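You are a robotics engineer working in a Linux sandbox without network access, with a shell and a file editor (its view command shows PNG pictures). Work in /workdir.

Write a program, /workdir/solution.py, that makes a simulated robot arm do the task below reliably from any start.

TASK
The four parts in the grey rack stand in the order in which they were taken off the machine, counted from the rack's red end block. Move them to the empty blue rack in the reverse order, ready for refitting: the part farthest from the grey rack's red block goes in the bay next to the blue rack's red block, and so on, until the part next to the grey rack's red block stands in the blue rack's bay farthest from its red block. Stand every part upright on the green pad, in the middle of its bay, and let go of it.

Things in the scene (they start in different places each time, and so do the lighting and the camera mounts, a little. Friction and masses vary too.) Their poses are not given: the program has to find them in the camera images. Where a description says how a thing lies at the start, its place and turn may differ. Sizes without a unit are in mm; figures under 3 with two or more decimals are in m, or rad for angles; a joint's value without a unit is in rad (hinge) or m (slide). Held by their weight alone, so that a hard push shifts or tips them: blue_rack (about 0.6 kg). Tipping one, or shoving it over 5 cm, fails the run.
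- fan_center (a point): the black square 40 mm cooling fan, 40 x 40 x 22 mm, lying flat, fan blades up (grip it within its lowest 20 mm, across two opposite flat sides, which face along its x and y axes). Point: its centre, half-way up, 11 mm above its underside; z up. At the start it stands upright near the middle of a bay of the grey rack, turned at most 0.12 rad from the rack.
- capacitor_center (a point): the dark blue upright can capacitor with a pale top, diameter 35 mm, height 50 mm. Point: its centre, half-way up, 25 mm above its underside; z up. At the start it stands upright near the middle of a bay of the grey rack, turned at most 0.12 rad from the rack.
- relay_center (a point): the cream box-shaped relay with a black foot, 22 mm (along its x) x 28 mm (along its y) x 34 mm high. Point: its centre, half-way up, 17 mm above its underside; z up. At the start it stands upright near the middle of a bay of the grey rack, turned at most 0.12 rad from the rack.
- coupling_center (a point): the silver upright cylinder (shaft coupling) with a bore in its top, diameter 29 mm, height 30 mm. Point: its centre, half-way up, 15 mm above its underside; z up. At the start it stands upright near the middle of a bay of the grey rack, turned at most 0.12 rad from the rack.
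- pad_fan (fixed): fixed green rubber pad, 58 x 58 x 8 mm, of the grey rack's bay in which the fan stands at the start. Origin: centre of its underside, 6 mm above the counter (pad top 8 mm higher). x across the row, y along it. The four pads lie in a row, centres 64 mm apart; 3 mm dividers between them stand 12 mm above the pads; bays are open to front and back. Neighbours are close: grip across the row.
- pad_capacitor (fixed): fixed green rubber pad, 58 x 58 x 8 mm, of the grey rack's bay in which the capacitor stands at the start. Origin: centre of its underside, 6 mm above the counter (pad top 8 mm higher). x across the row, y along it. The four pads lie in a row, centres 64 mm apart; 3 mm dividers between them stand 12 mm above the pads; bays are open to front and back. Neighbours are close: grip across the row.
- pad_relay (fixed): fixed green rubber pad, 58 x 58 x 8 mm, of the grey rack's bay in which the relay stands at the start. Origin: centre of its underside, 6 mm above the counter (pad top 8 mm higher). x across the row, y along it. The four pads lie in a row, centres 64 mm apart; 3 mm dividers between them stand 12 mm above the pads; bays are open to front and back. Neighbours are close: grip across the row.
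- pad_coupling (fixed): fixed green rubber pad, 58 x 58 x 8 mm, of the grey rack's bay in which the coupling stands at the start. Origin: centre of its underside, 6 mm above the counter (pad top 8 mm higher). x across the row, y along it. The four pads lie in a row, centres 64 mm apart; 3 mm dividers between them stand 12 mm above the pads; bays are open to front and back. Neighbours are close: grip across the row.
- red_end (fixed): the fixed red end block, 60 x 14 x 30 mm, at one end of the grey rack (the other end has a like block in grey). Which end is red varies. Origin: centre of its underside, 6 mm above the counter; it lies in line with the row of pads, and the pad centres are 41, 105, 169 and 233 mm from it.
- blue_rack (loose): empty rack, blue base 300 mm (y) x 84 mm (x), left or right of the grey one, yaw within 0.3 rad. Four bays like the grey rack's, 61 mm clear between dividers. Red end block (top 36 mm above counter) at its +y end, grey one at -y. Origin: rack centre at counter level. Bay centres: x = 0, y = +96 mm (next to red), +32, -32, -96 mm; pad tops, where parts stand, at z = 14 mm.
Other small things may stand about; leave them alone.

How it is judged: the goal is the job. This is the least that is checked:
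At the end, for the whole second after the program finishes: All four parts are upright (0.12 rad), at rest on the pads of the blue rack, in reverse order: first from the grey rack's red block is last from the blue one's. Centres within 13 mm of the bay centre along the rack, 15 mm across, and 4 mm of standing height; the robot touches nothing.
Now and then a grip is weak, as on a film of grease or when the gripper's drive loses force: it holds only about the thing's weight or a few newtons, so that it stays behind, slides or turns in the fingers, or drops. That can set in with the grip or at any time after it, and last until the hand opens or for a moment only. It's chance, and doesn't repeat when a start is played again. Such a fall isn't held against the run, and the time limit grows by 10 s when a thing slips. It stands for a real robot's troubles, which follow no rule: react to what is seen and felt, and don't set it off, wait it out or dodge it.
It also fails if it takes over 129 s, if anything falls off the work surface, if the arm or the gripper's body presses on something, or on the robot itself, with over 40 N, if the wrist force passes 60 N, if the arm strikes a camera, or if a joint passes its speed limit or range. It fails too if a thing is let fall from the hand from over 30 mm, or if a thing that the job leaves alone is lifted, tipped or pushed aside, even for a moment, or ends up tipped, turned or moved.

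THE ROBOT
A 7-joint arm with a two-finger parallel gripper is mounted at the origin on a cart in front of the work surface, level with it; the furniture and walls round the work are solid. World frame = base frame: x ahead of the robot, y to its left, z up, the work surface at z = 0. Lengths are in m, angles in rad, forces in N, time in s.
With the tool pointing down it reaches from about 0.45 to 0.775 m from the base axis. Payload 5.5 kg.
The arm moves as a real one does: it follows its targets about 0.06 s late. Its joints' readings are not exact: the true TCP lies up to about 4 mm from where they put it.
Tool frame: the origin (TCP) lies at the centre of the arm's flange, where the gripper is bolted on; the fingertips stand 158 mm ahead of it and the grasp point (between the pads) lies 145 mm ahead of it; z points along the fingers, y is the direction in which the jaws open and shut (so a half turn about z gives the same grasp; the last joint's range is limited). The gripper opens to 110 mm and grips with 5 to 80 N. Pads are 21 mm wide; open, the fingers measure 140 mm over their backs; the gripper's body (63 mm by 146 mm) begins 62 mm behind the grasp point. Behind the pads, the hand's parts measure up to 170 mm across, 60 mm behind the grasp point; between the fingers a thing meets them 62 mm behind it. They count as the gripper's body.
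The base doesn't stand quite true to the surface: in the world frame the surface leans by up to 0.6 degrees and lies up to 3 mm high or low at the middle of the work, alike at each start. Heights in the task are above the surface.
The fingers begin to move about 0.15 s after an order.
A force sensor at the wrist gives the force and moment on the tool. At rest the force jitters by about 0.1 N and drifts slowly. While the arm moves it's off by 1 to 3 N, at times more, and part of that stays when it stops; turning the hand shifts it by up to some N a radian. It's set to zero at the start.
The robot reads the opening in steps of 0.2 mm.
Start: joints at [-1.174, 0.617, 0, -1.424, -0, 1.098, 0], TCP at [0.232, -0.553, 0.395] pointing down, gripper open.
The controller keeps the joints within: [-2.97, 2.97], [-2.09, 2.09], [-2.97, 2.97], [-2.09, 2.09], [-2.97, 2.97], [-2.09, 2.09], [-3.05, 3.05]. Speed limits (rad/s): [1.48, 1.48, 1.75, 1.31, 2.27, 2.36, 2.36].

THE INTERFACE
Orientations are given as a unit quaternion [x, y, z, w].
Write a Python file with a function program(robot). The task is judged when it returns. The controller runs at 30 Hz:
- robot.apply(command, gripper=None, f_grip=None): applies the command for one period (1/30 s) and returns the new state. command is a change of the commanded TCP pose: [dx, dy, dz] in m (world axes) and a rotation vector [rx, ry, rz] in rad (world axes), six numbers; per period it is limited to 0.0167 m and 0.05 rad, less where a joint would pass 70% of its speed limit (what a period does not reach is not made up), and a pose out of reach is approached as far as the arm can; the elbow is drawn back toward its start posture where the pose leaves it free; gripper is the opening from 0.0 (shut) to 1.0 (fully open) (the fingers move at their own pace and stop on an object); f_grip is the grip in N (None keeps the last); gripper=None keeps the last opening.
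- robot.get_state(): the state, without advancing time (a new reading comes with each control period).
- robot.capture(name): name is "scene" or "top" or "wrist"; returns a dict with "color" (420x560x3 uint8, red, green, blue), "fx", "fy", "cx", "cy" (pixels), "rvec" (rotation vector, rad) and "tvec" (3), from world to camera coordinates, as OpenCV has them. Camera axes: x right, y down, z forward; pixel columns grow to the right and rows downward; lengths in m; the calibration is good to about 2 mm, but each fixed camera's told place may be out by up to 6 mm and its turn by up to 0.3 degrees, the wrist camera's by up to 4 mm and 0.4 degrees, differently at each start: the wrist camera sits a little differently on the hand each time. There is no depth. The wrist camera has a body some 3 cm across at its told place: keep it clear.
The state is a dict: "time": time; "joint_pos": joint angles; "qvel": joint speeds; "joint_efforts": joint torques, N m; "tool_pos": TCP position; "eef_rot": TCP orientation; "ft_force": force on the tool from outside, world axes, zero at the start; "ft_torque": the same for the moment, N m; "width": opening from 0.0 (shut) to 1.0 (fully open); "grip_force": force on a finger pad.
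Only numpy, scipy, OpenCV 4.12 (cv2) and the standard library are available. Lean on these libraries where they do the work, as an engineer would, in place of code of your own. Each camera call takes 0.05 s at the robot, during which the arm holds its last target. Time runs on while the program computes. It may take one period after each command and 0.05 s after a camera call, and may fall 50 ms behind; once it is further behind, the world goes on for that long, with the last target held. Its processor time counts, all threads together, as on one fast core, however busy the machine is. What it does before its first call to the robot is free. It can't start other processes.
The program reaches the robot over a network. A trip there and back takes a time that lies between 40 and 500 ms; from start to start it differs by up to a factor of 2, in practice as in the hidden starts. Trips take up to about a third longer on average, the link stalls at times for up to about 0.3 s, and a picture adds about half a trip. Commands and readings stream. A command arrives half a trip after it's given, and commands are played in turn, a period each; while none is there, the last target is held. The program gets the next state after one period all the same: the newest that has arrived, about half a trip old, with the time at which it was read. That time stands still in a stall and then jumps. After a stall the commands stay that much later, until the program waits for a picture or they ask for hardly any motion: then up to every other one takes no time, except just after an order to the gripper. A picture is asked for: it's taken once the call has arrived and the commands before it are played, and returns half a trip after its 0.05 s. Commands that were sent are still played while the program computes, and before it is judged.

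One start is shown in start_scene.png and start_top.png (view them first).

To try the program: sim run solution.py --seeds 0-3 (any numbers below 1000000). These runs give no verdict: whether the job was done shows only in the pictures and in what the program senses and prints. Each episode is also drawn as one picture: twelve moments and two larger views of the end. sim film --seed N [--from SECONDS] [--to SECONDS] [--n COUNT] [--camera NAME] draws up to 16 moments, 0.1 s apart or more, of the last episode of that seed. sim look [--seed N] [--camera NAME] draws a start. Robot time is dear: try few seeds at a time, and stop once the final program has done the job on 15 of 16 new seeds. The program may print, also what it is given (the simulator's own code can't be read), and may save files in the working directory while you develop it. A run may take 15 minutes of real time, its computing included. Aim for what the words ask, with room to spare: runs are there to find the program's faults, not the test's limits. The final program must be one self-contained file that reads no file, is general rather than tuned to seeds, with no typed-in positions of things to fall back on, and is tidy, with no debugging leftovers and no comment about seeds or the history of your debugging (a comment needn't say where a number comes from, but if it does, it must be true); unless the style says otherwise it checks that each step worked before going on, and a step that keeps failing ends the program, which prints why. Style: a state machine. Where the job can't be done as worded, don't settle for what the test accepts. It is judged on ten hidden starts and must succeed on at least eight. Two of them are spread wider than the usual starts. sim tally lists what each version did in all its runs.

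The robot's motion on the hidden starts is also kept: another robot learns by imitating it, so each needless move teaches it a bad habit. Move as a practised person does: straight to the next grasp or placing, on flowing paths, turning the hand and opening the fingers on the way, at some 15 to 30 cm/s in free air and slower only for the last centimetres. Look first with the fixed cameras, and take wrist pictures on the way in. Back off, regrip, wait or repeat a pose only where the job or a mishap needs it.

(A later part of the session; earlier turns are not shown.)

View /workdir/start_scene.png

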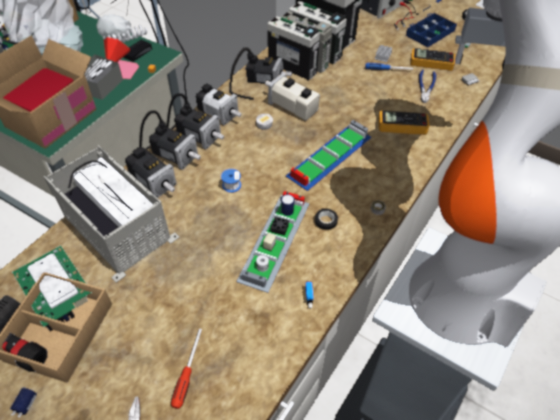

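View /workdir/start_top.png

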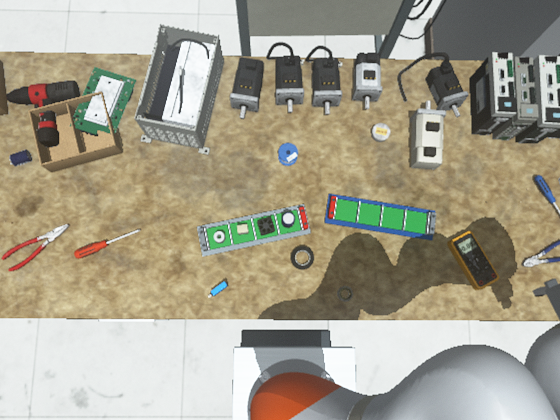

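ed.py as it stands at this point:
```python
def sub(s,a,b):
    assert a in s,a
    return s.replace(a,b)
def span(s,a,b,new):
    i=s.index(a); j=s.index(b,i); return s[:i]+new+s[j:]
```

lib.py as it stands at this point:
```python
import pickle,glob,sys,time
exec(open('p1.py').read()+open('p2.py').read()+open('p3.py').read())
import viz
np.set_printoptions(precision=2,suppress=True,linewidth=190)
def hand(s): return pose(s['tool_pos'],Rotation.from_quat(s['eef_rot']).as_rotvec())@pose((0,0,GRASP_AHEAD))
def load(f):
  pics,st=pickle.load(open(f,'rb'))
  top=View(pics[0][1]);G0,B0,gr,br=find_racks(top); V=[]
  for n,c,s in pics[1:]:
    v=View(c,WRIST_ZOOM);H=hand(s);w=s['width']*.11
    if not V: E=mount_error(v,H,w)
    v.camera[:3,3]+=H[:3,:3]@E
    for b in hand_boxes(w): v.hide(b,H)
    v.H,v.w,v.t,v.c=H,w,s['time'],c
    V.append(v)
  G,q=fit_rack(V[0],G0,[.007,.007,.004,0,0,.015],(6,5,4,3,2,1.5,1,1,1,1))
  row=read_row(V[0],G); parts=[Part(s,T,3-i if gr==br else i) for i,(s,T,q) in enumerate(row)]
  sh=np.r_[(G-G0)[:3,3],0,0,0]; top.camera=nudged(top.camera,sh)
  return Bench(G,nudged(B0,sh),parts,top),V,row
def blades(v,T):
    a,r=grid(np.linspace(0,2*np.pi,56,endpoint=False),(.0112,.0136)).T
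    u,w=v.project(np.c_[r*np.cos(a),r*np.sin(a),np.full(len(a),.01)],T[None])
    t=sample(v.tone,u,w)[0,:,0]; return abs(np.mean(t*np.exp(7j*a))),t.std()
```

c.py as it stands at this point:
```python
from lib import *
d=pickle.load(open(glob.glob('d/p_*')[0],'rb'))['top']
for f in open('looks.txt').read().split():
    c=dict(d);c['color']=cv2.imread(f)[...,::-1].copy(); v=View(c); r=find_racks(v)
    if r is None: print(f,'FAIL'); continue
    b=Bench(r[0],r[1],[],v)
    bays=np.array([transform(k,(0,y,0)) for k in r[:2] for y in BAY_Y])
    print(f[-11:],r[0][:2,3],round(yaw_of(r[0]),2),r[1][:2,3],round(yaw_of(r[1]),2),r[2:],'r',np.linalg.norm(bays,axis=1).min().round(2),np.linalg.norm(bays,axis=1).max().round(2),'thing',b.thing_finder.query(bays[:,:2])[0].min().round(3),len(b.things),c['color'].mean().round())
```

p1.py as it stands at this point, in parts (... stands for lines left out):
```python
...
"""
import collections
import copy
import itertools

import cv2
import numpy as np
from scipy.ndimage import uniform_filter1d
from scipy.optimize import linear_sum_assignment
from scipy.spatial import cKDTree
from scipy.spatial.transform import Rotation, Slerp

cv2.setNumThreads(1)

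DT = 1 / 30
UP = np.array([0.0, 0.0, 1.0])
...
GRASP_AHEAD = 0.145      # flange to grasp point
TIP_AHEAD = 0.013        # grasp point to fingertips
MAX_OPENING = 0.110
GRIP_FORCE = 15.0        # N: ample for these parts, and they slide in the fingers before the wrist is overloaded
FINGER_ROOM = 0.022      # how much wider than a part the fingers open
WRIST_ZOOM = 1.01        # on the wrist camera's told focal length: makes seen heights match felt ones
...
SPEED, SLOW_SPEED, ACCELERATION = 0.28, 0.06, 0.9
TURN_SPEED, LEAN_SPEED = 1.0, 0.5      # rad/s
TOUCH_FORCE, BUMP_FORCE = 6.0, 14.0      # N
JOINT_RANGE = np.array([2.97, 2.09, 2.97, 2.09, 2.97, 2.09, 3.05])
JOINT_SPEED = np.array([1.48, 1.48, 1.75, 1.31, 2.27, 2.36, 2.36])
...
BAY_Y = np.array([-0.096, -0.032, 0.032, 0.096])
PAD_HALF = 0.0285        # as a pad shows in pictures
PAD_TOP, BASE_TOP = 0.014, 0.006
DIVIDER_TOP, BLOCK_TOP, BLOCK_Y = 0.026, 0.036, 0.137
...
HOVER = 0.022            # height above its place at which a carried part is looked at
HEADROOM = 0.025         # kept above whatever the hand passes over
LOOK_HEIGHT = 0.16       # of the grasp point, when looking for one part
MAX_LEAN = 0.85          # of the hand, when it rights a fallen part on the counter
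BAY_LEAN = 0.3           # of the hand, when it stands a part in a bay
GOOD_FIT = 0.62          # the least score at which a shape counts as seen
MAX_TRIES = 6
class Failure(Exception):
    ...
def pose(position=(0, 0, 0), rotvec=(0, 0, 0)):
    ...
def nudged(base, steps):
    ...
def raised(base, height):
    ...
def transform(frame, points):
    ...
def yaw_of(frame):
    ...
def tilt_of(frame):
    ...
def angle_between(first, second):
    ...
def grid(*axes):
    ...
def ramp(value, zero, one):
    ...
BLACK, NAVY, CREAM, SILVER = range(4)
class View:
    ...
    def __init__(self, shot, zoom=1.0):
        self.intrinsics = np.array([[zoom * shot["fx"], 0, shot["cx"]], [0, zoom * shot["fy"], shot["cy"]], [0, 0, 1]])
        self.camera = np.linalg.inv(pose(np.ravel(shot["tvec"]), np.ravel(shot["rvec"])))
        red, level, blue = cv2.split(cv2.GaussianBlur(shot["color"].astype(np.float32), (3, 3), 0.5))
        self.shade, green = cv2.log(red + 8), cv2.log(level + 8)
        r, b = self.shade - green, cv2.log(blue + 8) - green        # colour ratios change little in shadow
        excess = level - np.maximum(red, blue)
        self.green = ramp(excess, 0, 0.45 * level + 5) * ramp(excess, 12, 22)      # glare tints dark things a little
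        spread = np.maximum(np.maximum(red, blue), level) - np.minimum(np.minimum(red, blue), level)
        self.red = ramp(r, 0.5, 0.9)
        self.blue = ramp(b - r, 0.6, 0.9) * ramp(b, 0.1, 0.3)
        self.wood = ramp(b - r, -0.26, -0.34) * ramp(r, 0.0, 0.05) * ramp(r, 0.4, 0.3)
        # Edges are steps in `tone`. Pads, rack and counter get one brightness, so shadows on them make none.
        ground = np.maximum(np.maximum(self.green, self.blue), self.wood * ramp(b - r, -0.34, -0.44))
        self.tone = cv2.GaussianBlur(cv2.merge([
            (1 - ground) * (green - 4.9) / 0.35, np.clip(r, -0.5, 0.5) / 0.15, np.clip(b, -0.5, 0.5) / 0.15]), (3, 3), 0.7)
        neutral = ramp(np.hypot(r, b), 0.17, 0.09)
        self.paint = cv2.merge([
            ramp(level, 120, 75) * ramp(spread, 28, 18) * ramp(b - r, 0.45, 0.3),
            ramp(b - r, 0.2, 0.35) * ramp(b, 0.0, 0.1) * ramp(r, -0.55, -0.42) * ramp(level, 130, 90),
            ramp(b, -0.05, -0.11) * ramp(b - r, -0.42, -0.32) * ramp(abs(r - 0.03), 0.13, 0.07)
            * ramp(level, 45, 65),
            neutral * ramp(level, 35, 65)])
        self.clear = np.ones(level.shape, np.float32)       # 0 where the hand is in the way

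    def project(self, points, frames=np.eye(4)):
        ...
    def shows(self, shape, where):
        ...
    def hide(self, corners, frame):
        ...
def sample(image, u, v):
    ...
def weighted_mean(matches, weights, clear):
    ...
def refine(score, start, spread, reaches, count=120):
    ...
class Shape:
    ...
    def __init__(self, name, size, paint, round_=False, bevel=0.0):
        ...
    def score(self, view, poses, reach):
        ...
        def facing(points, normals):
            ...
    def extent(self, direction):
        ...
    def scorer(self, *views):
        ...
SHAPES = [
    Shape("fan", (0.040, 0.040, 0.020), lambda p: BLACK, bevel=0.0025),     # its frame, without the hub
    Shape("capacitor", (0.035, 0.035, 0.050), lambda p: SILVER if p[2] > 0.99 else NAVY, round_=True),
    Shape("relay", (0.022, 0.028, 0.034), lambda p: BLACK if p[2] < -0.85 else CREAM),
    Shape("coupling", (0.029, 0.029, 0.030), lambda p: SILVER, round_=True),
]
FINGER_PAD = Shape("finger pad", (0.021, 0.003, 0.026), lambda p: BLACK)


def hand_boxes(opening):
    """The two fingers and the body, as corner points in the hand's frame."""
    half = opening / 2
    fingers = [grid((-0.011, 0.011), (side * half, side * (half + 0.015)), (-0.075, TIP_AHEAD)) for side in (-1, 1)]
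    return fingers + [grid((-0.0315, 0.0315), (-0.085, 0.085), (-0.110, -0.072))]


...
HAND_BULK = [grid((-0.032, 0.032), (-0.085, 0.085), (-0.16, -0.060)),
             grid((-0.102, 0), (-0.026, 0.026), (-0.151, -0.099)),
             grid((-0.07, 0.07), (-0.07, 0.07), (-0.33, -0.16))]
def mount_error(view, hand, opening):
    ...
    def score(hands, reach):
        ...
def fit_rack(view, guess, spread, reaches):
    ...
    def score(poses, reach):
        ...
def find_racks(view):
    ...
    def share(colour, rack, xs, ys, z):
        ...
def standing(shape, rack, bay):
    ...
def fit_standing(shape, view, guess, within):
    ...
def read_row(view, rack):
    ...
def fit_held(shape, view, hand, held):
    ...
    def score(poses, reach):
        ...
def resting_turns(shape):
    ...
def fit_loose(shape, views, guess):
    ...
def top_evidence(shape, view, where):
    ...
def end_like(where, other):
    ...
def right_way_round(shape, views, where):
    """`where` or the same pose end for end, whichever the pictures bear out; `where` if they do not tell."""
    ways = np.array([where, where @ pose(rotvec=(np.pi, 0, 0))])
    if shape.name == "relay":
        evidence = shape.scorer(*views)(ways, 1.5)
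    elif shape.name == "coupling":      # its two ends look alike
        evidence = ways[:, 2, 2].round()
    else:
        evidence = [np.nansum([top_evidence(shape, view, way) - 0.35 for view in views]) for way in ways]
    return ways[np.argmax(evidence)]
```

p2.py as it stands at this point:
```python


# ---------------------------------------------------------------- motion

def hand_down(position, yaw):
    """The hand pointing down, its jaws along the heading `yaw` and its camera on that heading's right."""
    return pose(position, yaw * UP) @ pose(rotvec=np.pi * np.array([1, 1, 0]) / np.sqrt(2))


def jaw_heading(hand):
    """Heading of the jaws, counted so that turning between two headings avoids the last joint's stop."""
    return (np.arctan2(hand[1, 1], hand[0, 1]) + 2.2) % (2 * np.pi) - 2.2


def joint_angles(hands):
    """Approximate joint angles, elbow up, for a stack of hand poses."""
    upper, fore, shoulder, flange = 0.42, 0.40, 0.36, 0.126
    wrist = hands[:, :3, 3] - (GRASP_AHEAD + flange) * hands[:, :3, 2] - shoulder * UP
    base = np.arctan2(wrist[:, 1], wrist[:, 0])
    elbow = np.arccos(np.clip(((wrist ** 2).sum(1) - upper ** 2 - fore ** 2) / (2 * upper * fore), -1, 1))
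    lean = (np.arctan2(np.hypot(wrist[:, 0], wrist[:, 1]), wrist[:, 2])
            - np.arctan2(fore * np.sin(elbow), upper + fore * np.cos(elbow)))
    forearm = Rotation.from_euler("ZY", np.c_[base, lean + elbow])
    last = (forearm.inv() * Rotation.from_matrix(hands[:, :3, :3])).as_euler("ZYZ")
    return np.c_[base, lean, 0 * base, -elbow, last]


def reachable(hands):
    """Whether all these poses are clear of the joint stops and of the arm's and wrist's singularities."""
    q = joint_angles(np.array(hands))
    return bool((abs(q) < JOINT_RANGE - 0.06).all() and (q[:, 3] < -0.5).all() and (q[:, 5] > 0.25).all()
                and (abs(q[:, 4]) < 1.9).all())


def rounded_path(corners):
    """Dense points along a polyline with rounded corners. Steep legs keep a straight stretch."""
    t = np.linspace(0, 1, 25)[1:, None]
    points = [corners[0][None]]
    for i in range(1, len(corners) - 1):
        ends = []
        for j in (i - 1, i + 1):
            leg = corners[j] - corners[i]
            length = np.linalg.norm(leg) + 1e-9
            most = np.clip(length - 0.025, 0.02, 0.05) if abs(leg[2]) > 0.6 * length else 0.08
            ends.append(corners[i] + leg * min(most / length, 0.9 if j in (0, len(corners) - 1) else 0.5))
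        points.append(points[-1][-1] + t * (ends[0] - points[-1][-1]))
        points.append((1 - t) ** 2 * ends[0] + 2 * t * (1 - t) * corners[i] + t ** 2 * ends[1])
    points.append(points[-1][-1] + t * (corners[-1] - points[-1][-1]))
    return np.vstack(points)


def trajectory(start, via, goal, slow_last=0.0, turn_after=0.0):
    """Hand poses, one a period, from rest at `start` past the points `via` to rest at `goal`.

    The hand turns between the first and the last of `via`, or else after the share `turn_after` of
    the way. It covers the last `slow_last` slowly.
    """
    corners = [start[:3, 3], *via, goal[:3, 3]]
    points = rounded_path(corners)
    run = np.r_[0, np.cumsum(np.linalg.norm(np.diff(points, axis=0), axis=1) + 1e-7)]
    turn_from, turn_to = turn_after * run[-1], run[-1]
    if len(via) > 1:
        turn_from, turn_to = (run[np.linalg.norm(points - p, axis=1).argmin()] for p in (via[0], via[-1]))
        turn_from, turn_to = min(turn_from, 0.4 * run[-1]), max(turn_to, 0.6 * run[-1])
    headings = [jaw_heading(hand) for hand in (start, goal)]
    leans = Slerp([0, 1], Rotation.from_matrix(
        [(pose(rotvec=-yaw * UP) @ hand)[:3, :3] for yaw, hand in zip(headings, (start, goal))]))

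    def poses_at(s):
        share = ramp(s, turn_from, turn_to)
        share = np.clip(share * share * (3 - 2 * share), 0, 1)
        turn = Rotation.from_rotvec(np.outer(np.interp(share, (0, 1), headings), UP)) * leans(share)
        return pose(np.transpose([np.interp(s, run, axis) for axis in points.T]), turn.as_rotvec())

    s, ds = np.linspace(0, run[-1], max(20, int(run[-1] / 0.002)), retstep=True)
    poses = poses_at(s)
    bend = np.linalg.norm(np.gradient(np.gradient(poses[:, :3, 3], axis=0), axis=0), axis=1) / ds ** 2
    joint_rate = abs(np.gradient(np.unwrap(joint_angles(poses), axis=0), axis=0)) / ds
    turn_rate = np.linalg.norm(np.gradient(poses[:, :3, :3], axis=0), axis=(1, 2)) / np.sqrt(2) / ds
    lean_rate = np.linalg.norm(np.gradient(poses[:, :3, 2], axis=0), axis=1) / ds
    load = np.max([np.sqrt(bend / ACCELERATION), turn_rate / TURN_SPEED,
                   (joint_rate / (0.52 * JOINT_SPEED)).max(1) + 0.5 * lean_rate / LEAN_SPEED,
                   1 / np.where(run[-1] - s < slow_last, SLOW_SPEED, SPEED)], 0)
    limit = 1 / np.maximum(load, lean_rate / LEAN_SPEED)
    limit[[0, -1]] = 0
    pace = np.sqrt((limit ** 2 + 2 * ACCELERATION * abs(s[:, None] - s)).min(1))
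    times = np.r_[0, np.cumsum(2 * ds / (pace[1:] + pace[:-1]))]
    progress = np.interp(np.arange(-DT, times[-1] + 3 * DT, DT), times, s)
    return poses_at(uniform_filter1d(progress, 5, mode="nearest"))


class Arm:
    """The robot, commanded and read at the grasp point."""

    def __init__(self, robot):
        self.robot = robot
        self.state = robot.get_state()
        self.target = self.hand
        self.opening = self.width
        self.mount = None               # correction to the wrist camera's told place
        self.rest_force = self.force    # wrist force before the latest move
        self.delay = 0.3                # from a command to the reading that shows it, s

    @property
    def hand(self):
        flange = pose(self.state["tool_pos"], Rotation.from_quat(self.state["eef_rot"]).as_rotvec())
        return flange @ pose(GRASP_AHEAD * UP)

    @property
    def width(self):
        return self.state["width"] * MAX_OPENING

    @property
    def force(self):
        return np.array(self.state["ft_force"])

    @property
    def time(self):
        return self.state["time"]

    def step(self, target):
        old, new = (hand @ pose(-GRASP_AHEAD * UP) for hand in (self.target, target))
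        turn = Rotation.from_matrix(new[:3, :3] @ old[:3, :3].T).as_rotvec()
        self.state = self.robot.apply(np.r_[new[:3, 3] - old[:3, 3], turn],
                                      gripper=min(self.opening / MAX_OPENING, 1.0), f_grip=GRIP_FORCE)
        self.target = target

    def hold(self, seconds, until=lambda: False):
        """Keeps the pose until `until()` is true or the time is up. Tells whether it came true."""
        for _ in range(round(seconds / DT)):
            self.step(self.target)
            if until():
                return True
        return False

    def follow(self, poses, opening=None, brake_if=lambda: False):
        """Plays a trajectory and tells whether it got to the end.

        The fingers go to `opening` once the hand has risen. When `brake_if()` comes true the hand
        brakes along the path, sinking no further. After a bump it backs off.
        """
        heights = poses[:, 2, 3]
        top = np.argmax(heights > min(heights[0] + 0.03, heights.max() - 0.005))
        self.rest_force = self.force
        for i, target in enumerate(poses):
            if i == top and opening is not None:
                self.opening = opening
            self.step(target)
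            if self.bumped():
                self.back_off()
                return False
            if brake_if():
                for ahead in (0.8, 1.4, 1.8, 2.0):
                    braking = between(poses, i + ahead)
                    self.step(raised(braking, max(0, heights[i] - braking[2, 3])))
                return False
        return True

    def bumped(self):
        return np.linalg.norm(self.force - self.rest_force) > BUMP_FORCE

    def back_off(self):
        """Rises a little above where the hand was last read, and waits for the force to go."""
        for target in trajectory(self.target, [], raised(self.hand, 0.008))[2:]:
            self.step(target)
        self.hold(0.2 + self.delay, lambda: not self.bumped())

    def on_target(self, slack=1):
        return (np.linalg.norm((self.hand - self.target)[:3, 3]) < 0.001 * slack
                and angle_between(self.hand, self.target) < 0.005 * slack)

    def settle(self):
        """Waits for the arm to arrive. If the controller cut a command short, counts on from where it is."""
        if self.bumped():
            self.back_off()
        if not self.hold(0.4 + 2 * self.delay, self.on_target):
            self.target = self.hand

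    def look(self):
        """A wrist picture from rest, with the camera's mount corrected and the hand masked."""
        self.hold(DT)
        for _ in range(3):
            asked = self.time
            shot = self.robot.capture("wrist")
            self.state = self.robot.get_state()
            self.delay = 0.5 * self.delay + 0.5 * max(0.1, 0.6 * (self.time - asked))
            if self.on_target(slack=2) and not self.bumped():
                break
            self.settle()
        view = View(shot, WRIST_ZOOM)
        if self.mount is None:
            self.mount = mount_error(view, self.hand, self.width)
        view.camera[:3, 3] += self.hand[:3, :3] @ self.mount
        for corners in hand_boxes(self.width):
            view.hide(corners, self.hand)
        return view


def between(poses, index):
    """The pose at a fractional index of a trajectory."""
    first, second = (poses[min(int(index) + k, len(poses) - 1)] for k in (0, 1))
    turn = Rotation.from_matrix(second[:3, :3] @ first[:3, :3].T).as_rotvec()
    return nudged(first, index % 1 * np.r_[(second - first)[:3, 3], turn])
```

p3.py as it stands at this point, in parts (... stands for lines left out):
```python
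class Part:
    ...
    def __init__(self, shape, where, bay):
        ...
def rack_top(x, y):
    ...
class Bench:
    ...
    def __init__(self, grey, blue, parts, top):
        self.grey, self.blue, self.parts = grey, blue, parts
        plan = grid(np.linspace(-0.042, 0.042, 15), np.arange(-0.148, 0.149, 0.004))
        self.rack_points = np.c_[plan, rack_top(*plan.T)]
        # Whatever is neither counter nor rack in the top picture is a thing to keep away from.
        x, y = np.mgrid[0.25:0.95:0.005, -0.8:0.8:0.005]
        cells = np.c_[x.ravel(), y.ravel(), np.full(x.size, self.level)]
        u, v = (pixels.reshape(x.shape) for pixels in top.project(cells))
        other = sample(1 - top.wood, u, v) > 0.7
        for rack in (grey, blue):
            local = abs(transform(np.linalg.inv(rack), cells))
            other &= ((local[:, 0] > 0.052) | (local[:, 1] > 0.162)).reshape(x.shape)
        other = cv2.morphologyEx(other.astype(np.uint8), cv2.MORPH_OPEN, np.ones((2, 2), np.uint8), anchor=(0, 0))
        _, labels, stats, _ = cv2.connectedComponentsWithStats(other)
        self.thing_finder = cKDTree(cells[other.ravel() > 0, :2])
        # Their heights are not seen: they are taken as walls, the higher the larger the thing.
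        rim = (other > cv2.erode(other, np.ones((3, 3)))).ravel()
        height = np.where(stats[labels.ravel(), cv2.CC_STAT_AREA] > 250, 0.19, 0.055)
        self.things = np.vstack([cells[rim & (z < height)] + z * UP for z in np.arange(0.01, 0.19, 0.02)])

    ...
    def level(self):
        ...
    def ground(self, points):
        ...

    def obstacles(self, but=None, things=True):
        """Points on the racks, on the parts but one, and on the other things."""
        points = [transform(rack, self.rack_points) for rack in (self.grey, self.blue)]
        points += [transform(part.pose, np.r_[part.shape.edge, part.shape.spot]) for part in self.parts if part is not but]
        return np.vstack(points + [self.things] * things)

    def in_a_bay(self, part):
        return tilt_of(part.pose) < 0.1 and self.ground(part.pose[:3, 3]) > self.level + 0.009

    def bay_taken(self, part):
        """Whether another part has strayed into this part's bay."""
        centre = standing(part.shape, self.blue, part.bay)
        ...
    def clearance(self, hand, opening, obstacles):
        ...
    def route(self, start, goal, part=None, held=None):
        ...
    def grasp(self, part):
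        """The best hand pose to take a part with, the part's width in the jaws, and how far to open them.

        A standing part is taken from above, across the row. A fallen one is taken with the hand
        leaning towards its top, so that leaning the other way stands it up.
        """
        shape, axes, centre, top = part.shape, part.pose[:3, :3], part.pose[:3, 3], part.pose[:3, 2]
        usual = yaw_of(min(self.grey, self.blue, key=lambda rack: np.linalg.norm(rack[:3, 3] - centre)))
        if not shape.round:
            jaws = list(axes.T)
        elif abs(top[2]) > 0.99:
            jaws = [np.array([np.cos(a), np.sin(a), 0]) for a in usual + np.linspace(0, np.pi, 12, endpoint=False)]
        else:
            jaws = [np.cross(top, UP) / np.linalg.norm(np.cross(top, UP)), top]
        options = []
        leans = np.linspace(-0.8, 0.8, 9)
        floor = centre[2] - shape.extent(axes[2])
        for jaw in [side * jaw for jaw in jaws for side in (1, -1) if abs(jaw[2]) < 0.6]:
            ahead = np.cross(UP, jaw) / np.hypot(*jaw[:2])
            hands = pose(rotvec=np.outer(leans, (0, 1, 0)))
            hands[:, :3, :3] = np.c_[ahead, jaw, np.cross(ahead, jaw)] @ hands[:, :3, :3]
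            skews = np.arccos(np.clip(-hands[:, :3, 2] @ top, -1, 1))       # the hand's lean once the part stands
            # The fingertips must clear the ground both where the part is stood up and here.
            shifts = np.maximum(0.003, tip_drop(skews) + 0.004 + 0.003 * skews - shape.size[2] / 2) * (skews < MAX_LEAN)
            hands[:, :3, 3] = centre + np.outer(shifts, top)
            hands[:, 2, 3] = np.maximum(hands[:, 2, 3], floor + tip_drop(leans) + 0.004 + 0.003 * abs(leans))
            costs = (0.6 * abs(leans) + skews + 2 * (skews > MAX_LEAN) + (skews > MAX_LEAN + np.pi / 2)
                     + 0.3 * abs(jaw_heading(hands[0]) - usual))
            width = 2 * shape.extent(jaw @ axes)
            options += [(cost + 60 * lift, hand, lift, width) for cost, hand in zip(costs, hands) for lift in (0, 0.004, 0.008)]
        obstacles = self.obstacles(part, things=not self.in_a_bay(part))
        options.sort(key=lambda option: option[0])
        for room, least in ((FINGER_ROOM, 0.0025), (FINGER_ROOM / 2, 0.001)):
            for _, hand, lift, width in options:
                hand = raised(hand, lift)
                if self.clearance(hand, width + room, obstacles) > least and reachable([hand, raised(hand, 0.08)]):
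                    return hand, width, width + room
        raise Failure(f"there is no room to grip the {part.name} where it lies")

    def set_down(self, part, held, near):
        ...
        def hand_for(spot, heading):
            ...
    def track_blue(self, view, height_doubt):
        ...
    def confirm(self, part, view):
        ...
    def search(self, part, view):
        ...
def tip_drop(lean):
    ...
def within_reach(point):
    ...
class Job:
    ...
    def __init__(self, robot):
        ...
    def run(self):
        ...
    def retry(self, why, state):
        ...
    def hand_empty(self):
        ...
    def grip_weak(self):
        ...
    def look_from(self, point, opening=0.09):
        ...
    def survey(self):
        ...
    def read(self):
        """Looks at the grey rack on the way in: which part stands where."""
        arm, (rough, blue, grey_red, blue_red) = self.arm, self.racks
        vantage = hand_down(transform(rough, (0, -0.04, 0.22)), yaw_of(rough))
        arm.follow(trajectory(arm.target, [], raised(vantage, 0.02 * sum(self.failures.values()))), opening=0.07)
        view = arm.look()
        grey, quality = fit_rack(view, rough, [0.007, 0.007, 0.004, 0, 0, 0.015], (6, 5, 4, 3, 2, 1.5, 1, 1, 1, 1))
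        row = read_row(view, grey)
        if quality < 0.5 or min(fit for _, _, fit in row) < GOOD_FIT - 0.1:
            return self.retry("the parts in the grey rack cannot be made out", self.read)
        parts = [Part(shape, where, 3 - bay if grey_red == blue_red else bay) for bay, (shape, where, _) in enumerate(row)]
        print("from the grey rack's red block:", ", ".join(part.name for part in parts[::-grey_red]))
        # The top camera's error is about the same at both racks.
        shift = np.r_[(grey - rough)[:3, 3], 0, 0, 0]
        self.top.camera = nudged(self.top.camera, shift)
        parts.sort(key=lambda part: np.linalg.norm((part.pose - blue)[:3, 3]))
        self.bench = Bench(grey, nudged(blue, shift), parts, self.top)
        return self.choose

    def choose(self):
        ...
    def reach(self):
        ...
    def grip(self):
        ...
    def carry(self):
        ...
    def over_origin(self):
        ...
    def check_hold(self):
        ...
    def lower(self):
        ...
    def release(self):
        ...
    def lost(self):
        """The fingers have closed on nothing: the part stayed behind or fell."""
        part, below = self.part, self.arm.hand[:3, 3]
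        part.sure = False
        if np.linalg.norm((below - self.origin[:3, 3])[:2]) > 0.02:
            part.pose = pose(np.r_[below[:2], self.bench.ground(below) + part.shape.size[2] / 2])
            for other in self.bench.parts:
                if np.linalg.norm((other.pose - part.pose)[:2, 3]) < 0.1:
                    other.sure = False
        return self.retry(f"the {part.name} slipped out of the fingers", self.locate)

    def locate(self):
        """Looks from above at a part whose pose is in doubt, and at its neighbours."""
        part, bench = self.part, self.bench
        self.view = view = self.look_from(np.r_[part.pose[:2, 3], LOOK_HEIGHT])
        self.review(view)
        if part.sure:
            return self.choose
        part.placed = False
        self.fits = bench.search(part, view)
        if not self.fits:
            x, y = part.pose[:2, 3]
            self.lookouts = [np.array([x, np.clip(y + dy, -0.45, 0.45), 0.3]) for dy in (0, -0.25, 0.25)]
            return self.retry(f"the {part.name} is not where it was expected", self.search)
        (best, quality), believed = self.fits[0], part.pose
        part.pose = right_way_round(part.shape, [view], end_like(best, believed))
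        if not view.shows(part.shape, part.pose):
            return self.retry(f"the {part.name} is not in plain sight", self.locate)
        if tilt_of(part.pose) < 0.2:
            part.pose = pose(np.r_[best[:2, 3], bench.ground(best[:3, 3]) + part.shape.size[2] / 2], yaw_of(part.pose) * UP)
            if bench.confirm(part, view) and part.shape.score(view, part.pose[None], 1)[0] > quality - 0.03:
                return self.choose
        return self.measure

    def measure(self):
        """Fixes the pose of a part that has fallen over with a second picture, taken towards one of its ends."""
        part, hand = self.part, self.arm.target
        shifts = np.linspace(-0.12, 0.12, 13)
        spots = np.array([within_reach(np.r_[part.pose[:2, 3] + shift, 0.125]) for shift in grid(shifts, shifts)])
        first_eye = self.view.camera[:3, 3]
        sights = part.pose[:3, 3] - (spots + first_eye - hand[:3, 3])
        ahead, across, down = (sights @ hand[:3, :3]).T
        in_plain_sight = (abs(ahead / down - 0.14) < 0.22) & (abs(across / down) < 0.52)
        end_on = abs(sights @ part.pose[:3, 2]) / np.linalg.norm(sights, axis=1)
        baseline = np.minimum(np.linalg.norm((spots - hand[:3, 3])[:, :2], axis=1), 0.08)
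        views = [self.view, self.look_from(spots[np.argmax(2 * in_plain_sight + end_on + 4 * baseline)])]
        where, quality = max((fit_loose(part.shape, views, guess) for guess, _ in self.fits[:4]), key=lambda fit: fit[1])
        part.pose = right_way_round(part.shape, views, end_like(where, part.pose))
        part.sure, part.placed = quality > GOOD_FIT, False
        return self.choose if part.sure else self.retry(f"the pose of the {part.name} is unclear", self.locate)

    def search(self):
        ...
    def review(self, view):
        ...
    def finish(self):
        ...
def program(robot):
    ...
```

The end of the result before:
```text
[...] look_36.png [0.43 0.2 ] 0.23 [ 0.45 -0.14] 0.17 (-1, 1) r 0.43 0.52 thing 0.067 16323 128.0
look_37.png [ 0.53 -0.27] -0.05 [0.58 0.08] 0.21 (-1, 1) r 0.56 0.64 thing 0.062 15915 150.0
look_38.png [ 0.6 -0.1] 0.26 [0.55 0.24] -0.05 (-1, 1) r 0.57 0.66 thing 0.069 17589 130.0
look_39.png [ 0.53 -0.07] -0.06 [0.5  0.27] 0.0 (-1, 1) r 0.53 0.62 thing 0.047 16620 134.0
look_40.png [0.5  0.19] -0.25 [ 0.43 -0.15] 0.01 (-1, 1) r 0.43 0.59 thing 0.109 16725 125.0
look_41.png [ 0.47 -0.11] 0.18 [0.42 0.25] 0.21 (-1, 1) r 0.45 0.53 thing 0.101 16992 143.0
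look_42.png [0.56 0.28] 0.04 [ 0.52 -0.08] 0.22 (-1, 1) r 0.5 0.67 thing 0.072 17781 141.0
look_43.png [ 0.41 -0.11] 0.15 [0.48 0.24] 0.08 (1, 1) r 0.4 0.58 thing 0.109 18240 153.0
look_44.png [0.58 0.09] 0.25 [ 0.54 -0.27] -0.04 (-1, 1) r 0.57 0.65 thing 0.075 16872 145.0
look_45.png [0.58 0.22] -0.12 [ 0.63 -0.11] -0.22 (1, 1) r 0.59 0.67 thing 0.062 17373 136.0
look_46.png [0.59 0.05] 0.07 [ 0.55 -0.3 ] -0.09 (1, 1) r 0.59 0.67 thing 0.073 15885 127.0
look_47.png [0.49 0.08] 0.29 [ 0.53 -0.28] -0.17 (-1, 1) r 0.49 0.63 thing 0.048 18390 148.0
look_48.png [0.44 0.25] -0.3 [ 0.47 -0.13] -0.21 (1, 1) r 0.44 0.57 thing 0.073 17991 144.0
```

```bash
cd /workdir; python3 - <<'E'
from ed import *
s=open('p1.py').read()
s=sub(s,"from scipy.ndimage import uniform_filter1d\n","from scipy import ndimage\n")
s=span(s,"        self.tone = cv2.Gauss","        neutral =",'''        tone = [(1 - ground) * (green - 4.9) / 0.35, np.clip(r, -0.5, 0.5) / 0.15, np.clip(b, -0.5, 0.5) / 0.15]
        self.tone = cv2.GaussianBlur(cv2.merge(tone), (3, 3), 0.7)
''')
s=sub(s,"        self.paint = cv2.merge([\n","        self.paint = cv2.merge([        # BLACK, NAVY, CREAM, SILVER\n")
s=sub(s,'''def hand_boxes(opening):
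    """The two fingers and the body, as corner points in the hand's frame."""''','''def hand_boxes(opening):
    """The two fingers and the body as the wrist camera sees them: corner points in the hand's frame."""''')
s=sub(s,"    return ways[np.argmax(evidence)]","    return ways[np.argmax(evidence)]")
s=sub(s,'''    """`where` or the same pose end for end, whichever the pictures bear out; `where` if they do not tell."""''','''    """`where`, turned end for end if the pictures speak for that."""''')
open('p1.py','w').write(s)
s=open('p2.py').read()
s=sub(s,"poses_at(uniform_filter1d","poses_at(ndimage.uniform_filter1d")
open('p2.py','w').write(s)
s=open('p3.py').read()
s=span(s,"        other = cv2.morphologyEx","        self.things = np.vstack",'''        other = ndimage.binary_opening(other, np.ones((2, 2)))
        self.thing_finder = cKDTree(cells[other.ravel(), :2])
        # Their heights are not seen: they are taken as walls, the higher the larger the thing.
        rim = (other & ~ndimage.binary_erosion(other)).ravel()
        labels = ndimage.label(other)[0].ravel()
        height = np.where(np.bincount(labels)[labels] > 250, 0.19, 0.055)
''')
s=sub(s,'''        points += [transform(part.pose, np.r_[part.shape.edge, part.shape.spot]) for part in self.parts if part is not but]
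''','''        points += [transform(part.pose, np.r_[part.shape.edge, part.shape.spot])
                   for part in self.parts if part is not but]
''')
s=sub(s,'''            options += [(cost + 60 * lift, hand, lift, width) for cost, hand in zip(costs, hands) for lift in (0, 0.004, 0.008)]
''','''            options += [(cost + 60 * lift, hand, lift, width)
                        for cost, hand in zip(costs, hands) for lift in (0, 0.004, 0.008)]
''')
s=sub(s,'''        parts = [Part(shape, where, 3 - bay if grey_red == blue_red else bay) for bay, (shape, where, _) in enumerate(row)]
''','''        # Bays are numbered along +y in both racks: the order reverses by itself if their red ends differ.
        parts = [Part(shape, where, 3 - bay if grey_red == blue_red else bay)
                 for bay, (shape, where, _) in enumerate(row)]
''')
s=sub(s,'''            part.pose = pose(np.r_[best[:2, 3], bench.ground(best[:3, 3]) + part.shape.size[2] / 2], yaw_of(part.pose) * UP)
''','''            part.pose = bench.upright_at(part, best[:3, 3], yaw_of(part.pose))
''')
s=sub(s,"part.pose = pose(np.r_[below[:2], self.bench.ground(below) + part.shape.size[2] / 2])","part.pose = self.bench.upright_at(part, below, 0.0)")
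s=sub(s,"    def in_a_bay(",'''    def upright_at(self, part, point, yaw):
        """The pose of a part that stands on whatever is under a point."""
        return pose(np.r_[point[:2], self.ground(point) + part.shape.size[2] / 2], yaw * UP)

    def in_a_bay(''')
s=sub(s,'''        where, quality = max((fit_loose(part.shape, views, guess) for guess, _ in self.fits[:4]), key=lambda fit: fit[1])
''','''        fits = [fit_loose(part.shape, views, guess) for guess, _ in self.fits[:4]]
        where, quality = max(fits, key=lambda fit: fit[1])
''')
open('p3.py','w').write(s)
E
cat > c.py <<'E'
from lib import *
d=pickle.load(open(glob.glob('d/p_*')[0],'rb'))['top'];ims=[]
for i in(11,22,30,39,47,13):
    c=dict(d);im=cv2.imread(f'pics/look_{i}.png');c['color']=im[...,::-1].copy(); v=View(c); r=find_racks(v)
    b=Bench(r[0],r[1],[],v); im=viz.big(c)
    for z,col in((.01,(0,255,255)),(.17,(0,0,255))):
        p=b.things[abs(b.things[:,2]-z)<.001].copy();p[:,2]=0; viz.draw(im,v,p,np.eye(4),col)
    ims.append(im[200:660,200:1050])
cv2.imwrite('m.png',np.vstack([np.hstack(ims[i:i+2]) for i in(0,2,4)]))
E
python3 c.py
```

View /workdir/m.png

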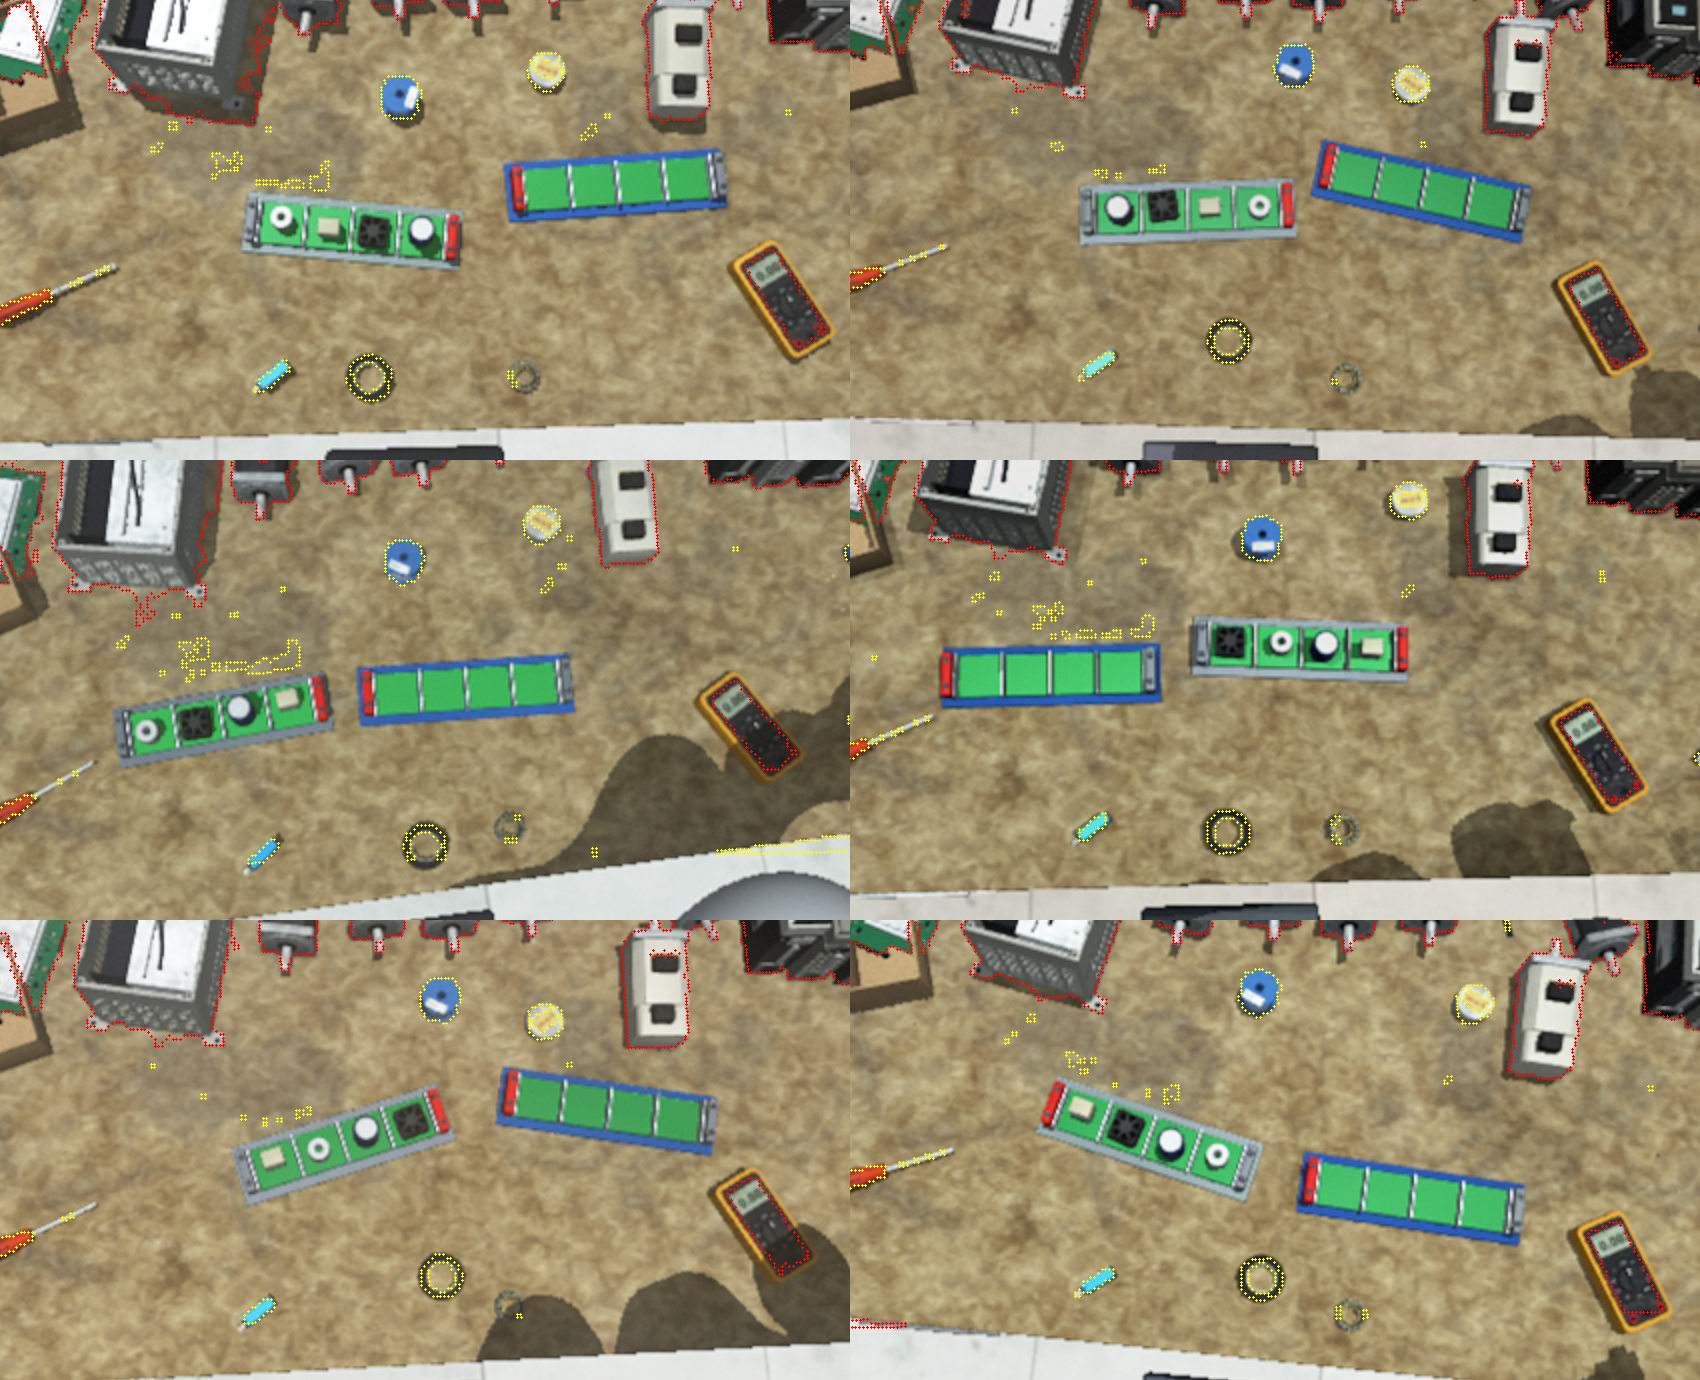

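```bash
cd /workdir; python3 - <<'E'
from ed import *
s=open('p1.py').read()
s=span(s,"        self.wood = ","        tone = [",'''        self.not_counter = (b - r > -0.17) | (b - r < -0.85) | (r < -0.02) | (r > 0.33)
        wood = ramp(b - r, -0.34, -0.44) * ramp(r, 0.0, 0.05) * ramp(r, 0.4, 0.3)
        # Edges are steps in `tone`. Pads, rack and counter get one brightness, so shadows on them make none.
        ground = np.maximum(np.maximum(self.green, self.blue), wood)
''')
open('p1.py','w').write(s)
s=open('p3.py').read()
s=sub(s,"        other = sample(1 - top.wood, u, v) > 0.7\n",'''        small_and_dark = cv2.morphologyEx(top.shade, cv2.MORPH_BLACKHAT, np.ones((9, 9))) > 0.42
        other = sample((top.not_counter | small_and_dark).astype(np.float32), u, v) > 0.4
''')
s=sub(s,"other = ndimage.binary_opening(other, np.ones((2, 2)))","other = ndimage.binary_opening(ndimage.binary_closing(other), np.ones((2, 2)))")
open('p3.py','w').write(s)
E
sed -i 's/(11,22,30,39,47,13)/(11,16,30,27,47,13)/' c.py; python3 c.py
```

View /workdir/m.png

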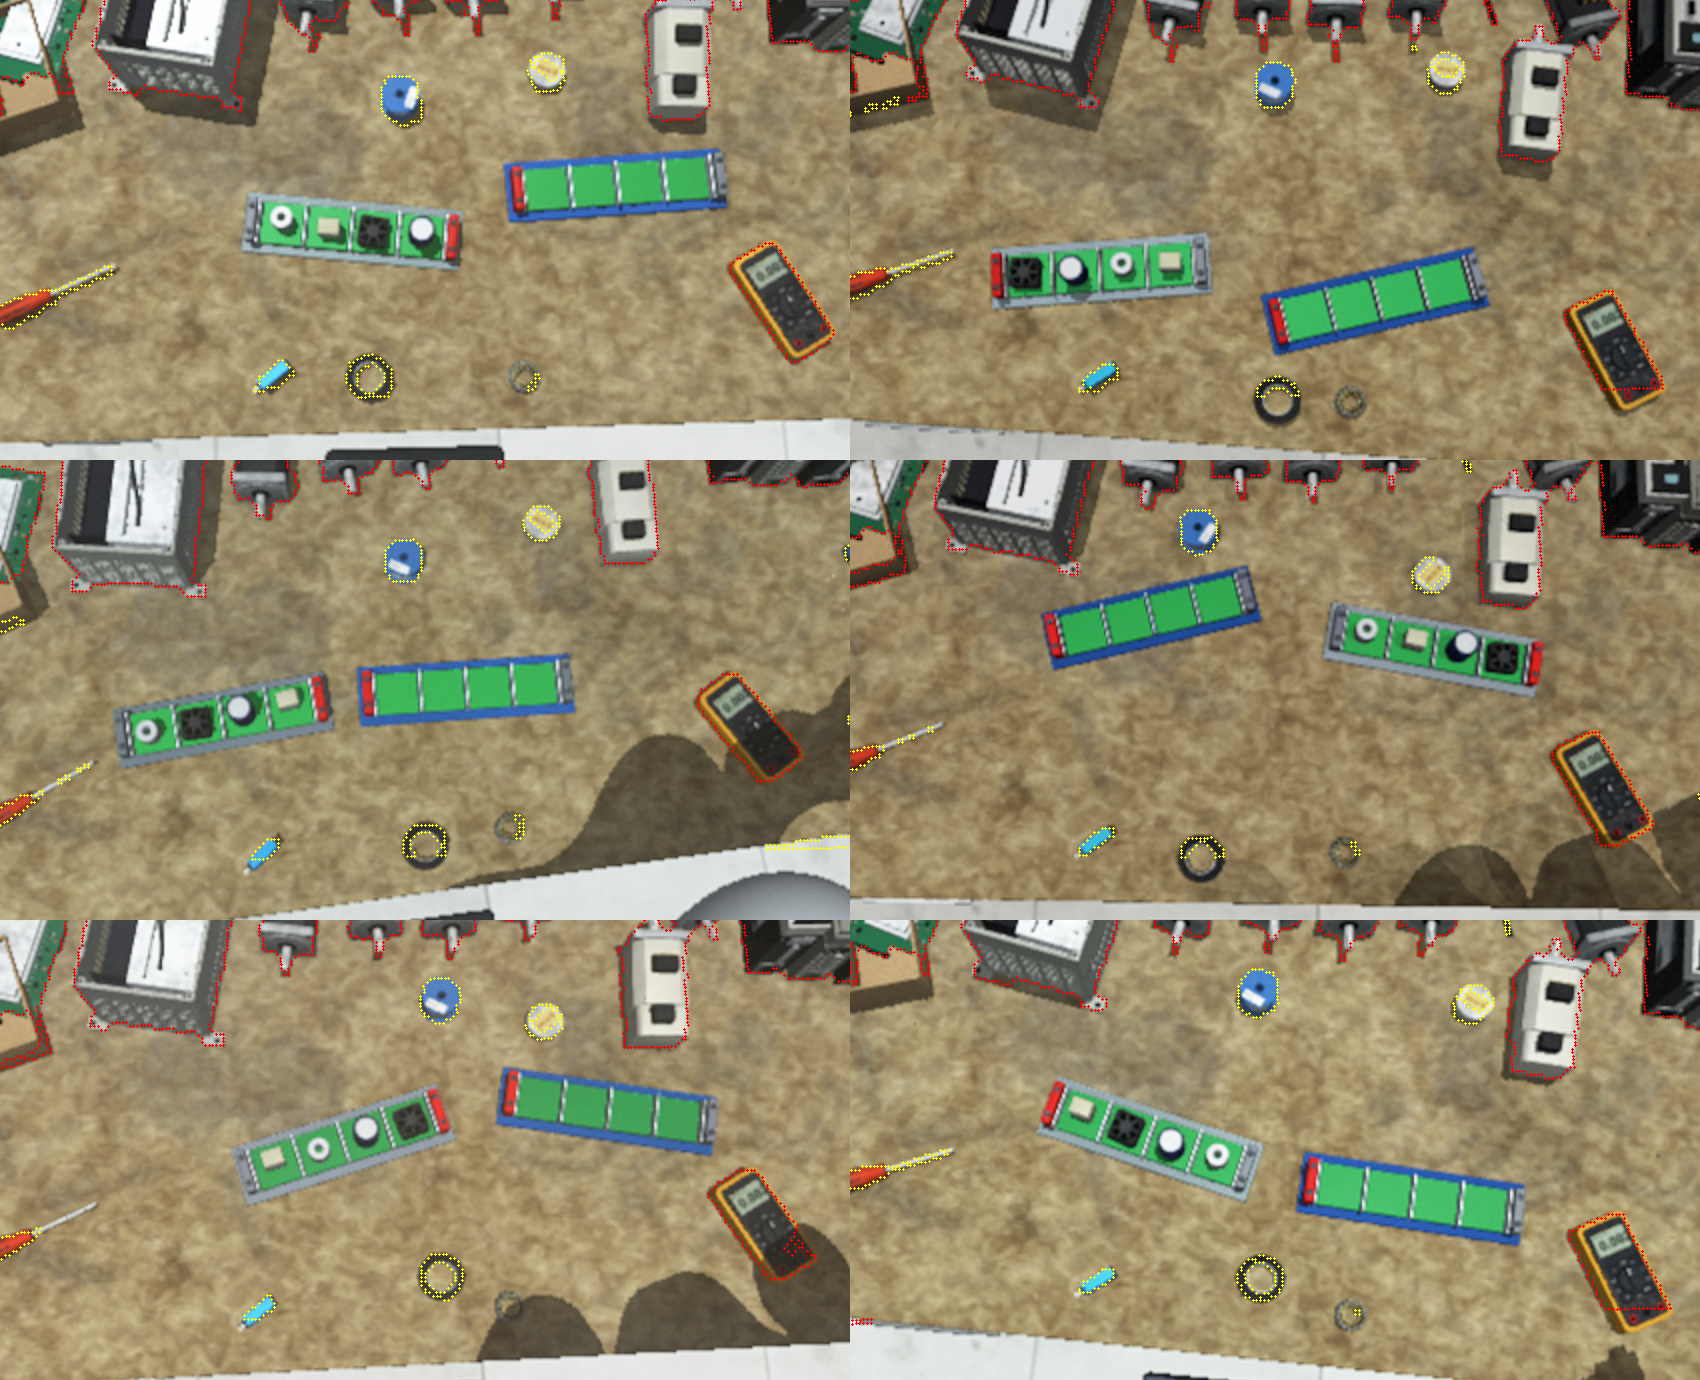

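```bash
cd /workdir; mv d/r_* old/; cat p1.py p2.py p3.py wrap.py > dev.py; for s in 107 118 126 136; do sim run dev.py --seeds $s; done
```

```text
seed 107: ran (36.03 s, 0.38 s of it while the program computed)
  peaks (forces smoothed over 0.04 s; joint_speed as a share of its limit): {'wrist_N': 29.81, 'joint_speed': 0.51}
  printed:
    from the grey rack's red block: fan, capacitor, coupling, relay
    11.2 s: the relay stands in its bay
    17.9 s: the coupling stands in its bay
    25.2 s: the capacitor stands in its bay
    33.4 s: the fan stands in its bay
    34.6 s: done
    survey@0.0 read@0.0 choose@4.9 reach@4.9 grip@6.3 carry@6.7 check_hold@8.1 lower@9.1 release@10.0 [dz -0.0 F 28] choose@11.2 reach@11.2 grip@13.2 carry@13.6 check_hold@15.6 lower@16.5 release@17.5 [dz -0.5 F 32] choose@17.9 reach@17.9 grip@20.4 carry@20.9 check_hold@23.3 lower@23.7 release@24.7 [dz -0.8 F 20] choose@25.2 reach@25.2 grip@28.1 carry@28.4 check_hold@31.3 lower@31.6 release@32.7 [dz 0.2 F -0] choose@33.4 finish@33.4 delay 0.16
    [('relay', [1.8, -0.5, 0.0]), ('coupling', [0.1, -0.1, 0.0]), ('capacitor', [0.3, -2.3, 0.0]), ('fan', [0.4, -2.1, 0.0])]
    d/r_217678221.pkl
seed 107 drawn, picture: /workdir/pics/film_20_107.png
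1 run
seed 118: ran (32.87 s, 1.2 s of it while the program computed)
  peaks (forces smoothed over 0.04 s; joint_speed as a share of its limit): {'wrist_N': 33.69, 'joint_speed': 0.43}
  printed:
    from the grey rack's red block: fan, capacitor, relay, coupling
    9.0 s: the coupling stands in its bay
    16.1 s: the relay stands in its bay
    23.0 s: the capacitor stands in its bay
    30.2 s: the fan stands in its bay
    31.4 s: done
    survey@0.0 read@0.0 choose@2.6 reach@2.6 grip@4.3 carry@4.8 check_hold@6.9 lower@7.2 release@8.3 [dz 0.2 F 16] choose@9.0 reach@9.0 grip@11.7 carry@12.2 check_hold@14.4 lower@14.8 release@15.7 [dz 1.1 F 14] choose@16.1 reach@16.1 grip@18.9 carry@19.2 check_hold@21.4 lower@21.6 release@22.4 [dz 1.0 F 11] choose@23.0 reach@23.0 grip@25.8 carry@26.4 check_hold@28.6 lower@29.0 release@29.7 [dz 1.1 F 10] choose@30.2 finish@30.2 delay 0.12
    [('coupling', [0.1, -0.2, 0.0]), ('relay', [-0.1, 0.7, 0.0]), ('capacitor', [0.3, -0.4, 0.0]), ('fan', [0.1, 0.9, 0.0])]
    d/r_217734404.pkl
seed 118 drawn, picture: /workdir/pics/film_21_118.png
1 run
seed 126: ran (74.03 s, 0.93 s of it while the program computed)
  peaks (forces smoothed over 0.04 s; joint_speed as a share of its limit): {'wrist_N': 29.43, 'joint_speed': 0.52}
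  printed:
    from the grey rack's red block: relay, fan, capacitor, coupling
    11.9 s: the coupling is not yet standing in its bay
    26.9 s: the coupling is not yet standing in its bay
    41.4 s: the coupling is not yet standing in its bay
    48.4 s: the coupling stands in its bay
    55.4 s: the capacitor stands in its bay
    63.4 s: the fan stands in its bay
    71.5 s: the relay stands in its bay
    72.6 s: done
    survey@0.0 read@0.0 choose@4.9 reach@4.9 grip@6.4 carry@6.9 check_hold@8.5 lower@9.8 release@10.5 [dz 0.3 F 26] choose@11.9 [coupling [389.   4.  25.] tilt 0.00 axis [-0.  0.  1.]] locate@11.9 choose@14.0 [coupling [403.   5.  25.] tilt 0.00 axis [-0.  0.  1.]] reach@14.0 grip@16.4 carry@16.8 check_hold@18.1 lower@18.4 release@19.8 [dz 0.6 F 17] choose@20.2 [coupling [490.  16.  11.] tilt 0.00 axis [-0.  0.  1.]] reach@20.2 grip@22.2 carry@22.7 check_hold@23.9 lower@25.0 release@25.7 [dz -0.3 F 26] choose@26.9 [coupling [390.   4.  25.] tilt 0.00 axis [-0.  0.  1.]] locate@26.9 choose@29.0 [coupling [403.   5.  25.] tilt 0.00 axis [-0.  0.  1.]] reach@29.0 grip@31.2 carry@31.6 check_hold@32.9 lower@33.1 release@34.5 [dz 0.3 F 22] choose@34.9 [coupling [490.  15.  11.] tilt 0.00 axis [-0.  0.  1.]] reach@34.9 grip@36.9 carry@37.3 check_hold@38.5 lower@39.6 release@40.3 [dz -0.3 F 27] choose@41.4 [coupling [390.   4.  25.] tilt 0.00 axis [-0.  0.  1.]] locate@41.4 choose@43.5 [coupling [404.   4.  25.] tilt 0.00 axis [-0.  0.  1.]] reach@43.5 grip@45.4 carry@45.8 check_hold@46.8 lower@47.0 release@48.0 [dz -0.4 F 28] choose@48.4 reach@48.4 grip@50.6 carry@51.0 check_hold@53.0 lower@53.9 release@54.9 [dz 0.1 F 20] choose@55.4 reach@55.4 grip@57.9 carry@58.2 check_hold@60.8 lower@61.8 release@62.9 [dz -0.5 F 24] choose@63.4 reach@63.4 grip@66.3 carry@66.7 check_hold@69.7 lower@69.9 release@71.0 [dz -1.2 F -0] choose@71.5 finish@71.5 delay 0.11
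    [('coupling', [1.6, -0.8, 0.0]), ('capacitor', [0.4, 0.2, 0.0]), ('fan', [0.2, -0.6, 0.0]), ('relay', [0.1, -1.2, 0.0])]
    d/r_217843465.pkl
seed 126 drawn, picture: /workdir/pics/film_22_126.png
1 run
seed 136: ran (32.28 s, 1.15 s of it while the program computed)
  peaks (forces smoothed over 0.04 s; joint_speed as a share of its limit): {'wrist_N': 22.15, 'joint_speed': 0.47}
  printed:
    from the grey rack's red block: fan, capacitor, relay, coupling
    9.2 s: the coupling stands in its bay
    15.2 s: the relay stands in its bay
    22.0 s: the capacitor stands in its bay
    29.6 s: the fan stands in its bay
    30.8 s: done
    survey@0.0 read@0.0 choose@4.6 reach@4.6 grip@6.0 carry@6.3 check_hold@7.8 lower@8.1 release@8.8 [dz 1.3 F 7] choose@9.2 reach@9.2 grip@11.1 carry@11.4 check_hold@13.3 lower@13.5 release@14.6 [dz -0.4 F 2] choose@15.2 reach@15.2 grip@17.5 carry@17.8 check_hold@20.2 lower@20.5 release@21.4 [dz 0.6 F 10] choose@22.0 reach@22.0 grip@24.8 carry@25.1 check_hold@27.9 lower@28.1 release@29.1 [dz -0.3 F 10] choose@29.6 finish@29.6 delay 0.11
    [('coupling', [0.1, 0.6, 0.0]), ('relay', [0.0, 1.1, 0.0]), ('capacitor', [0.3, -1.5, 0.0]), ('fan', [0.4, -1.1, 0.0])]
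    d/r_217899699.pkl
seed 136 drawn, picture: /workdir/pics/film_23_136.png
1 run
```

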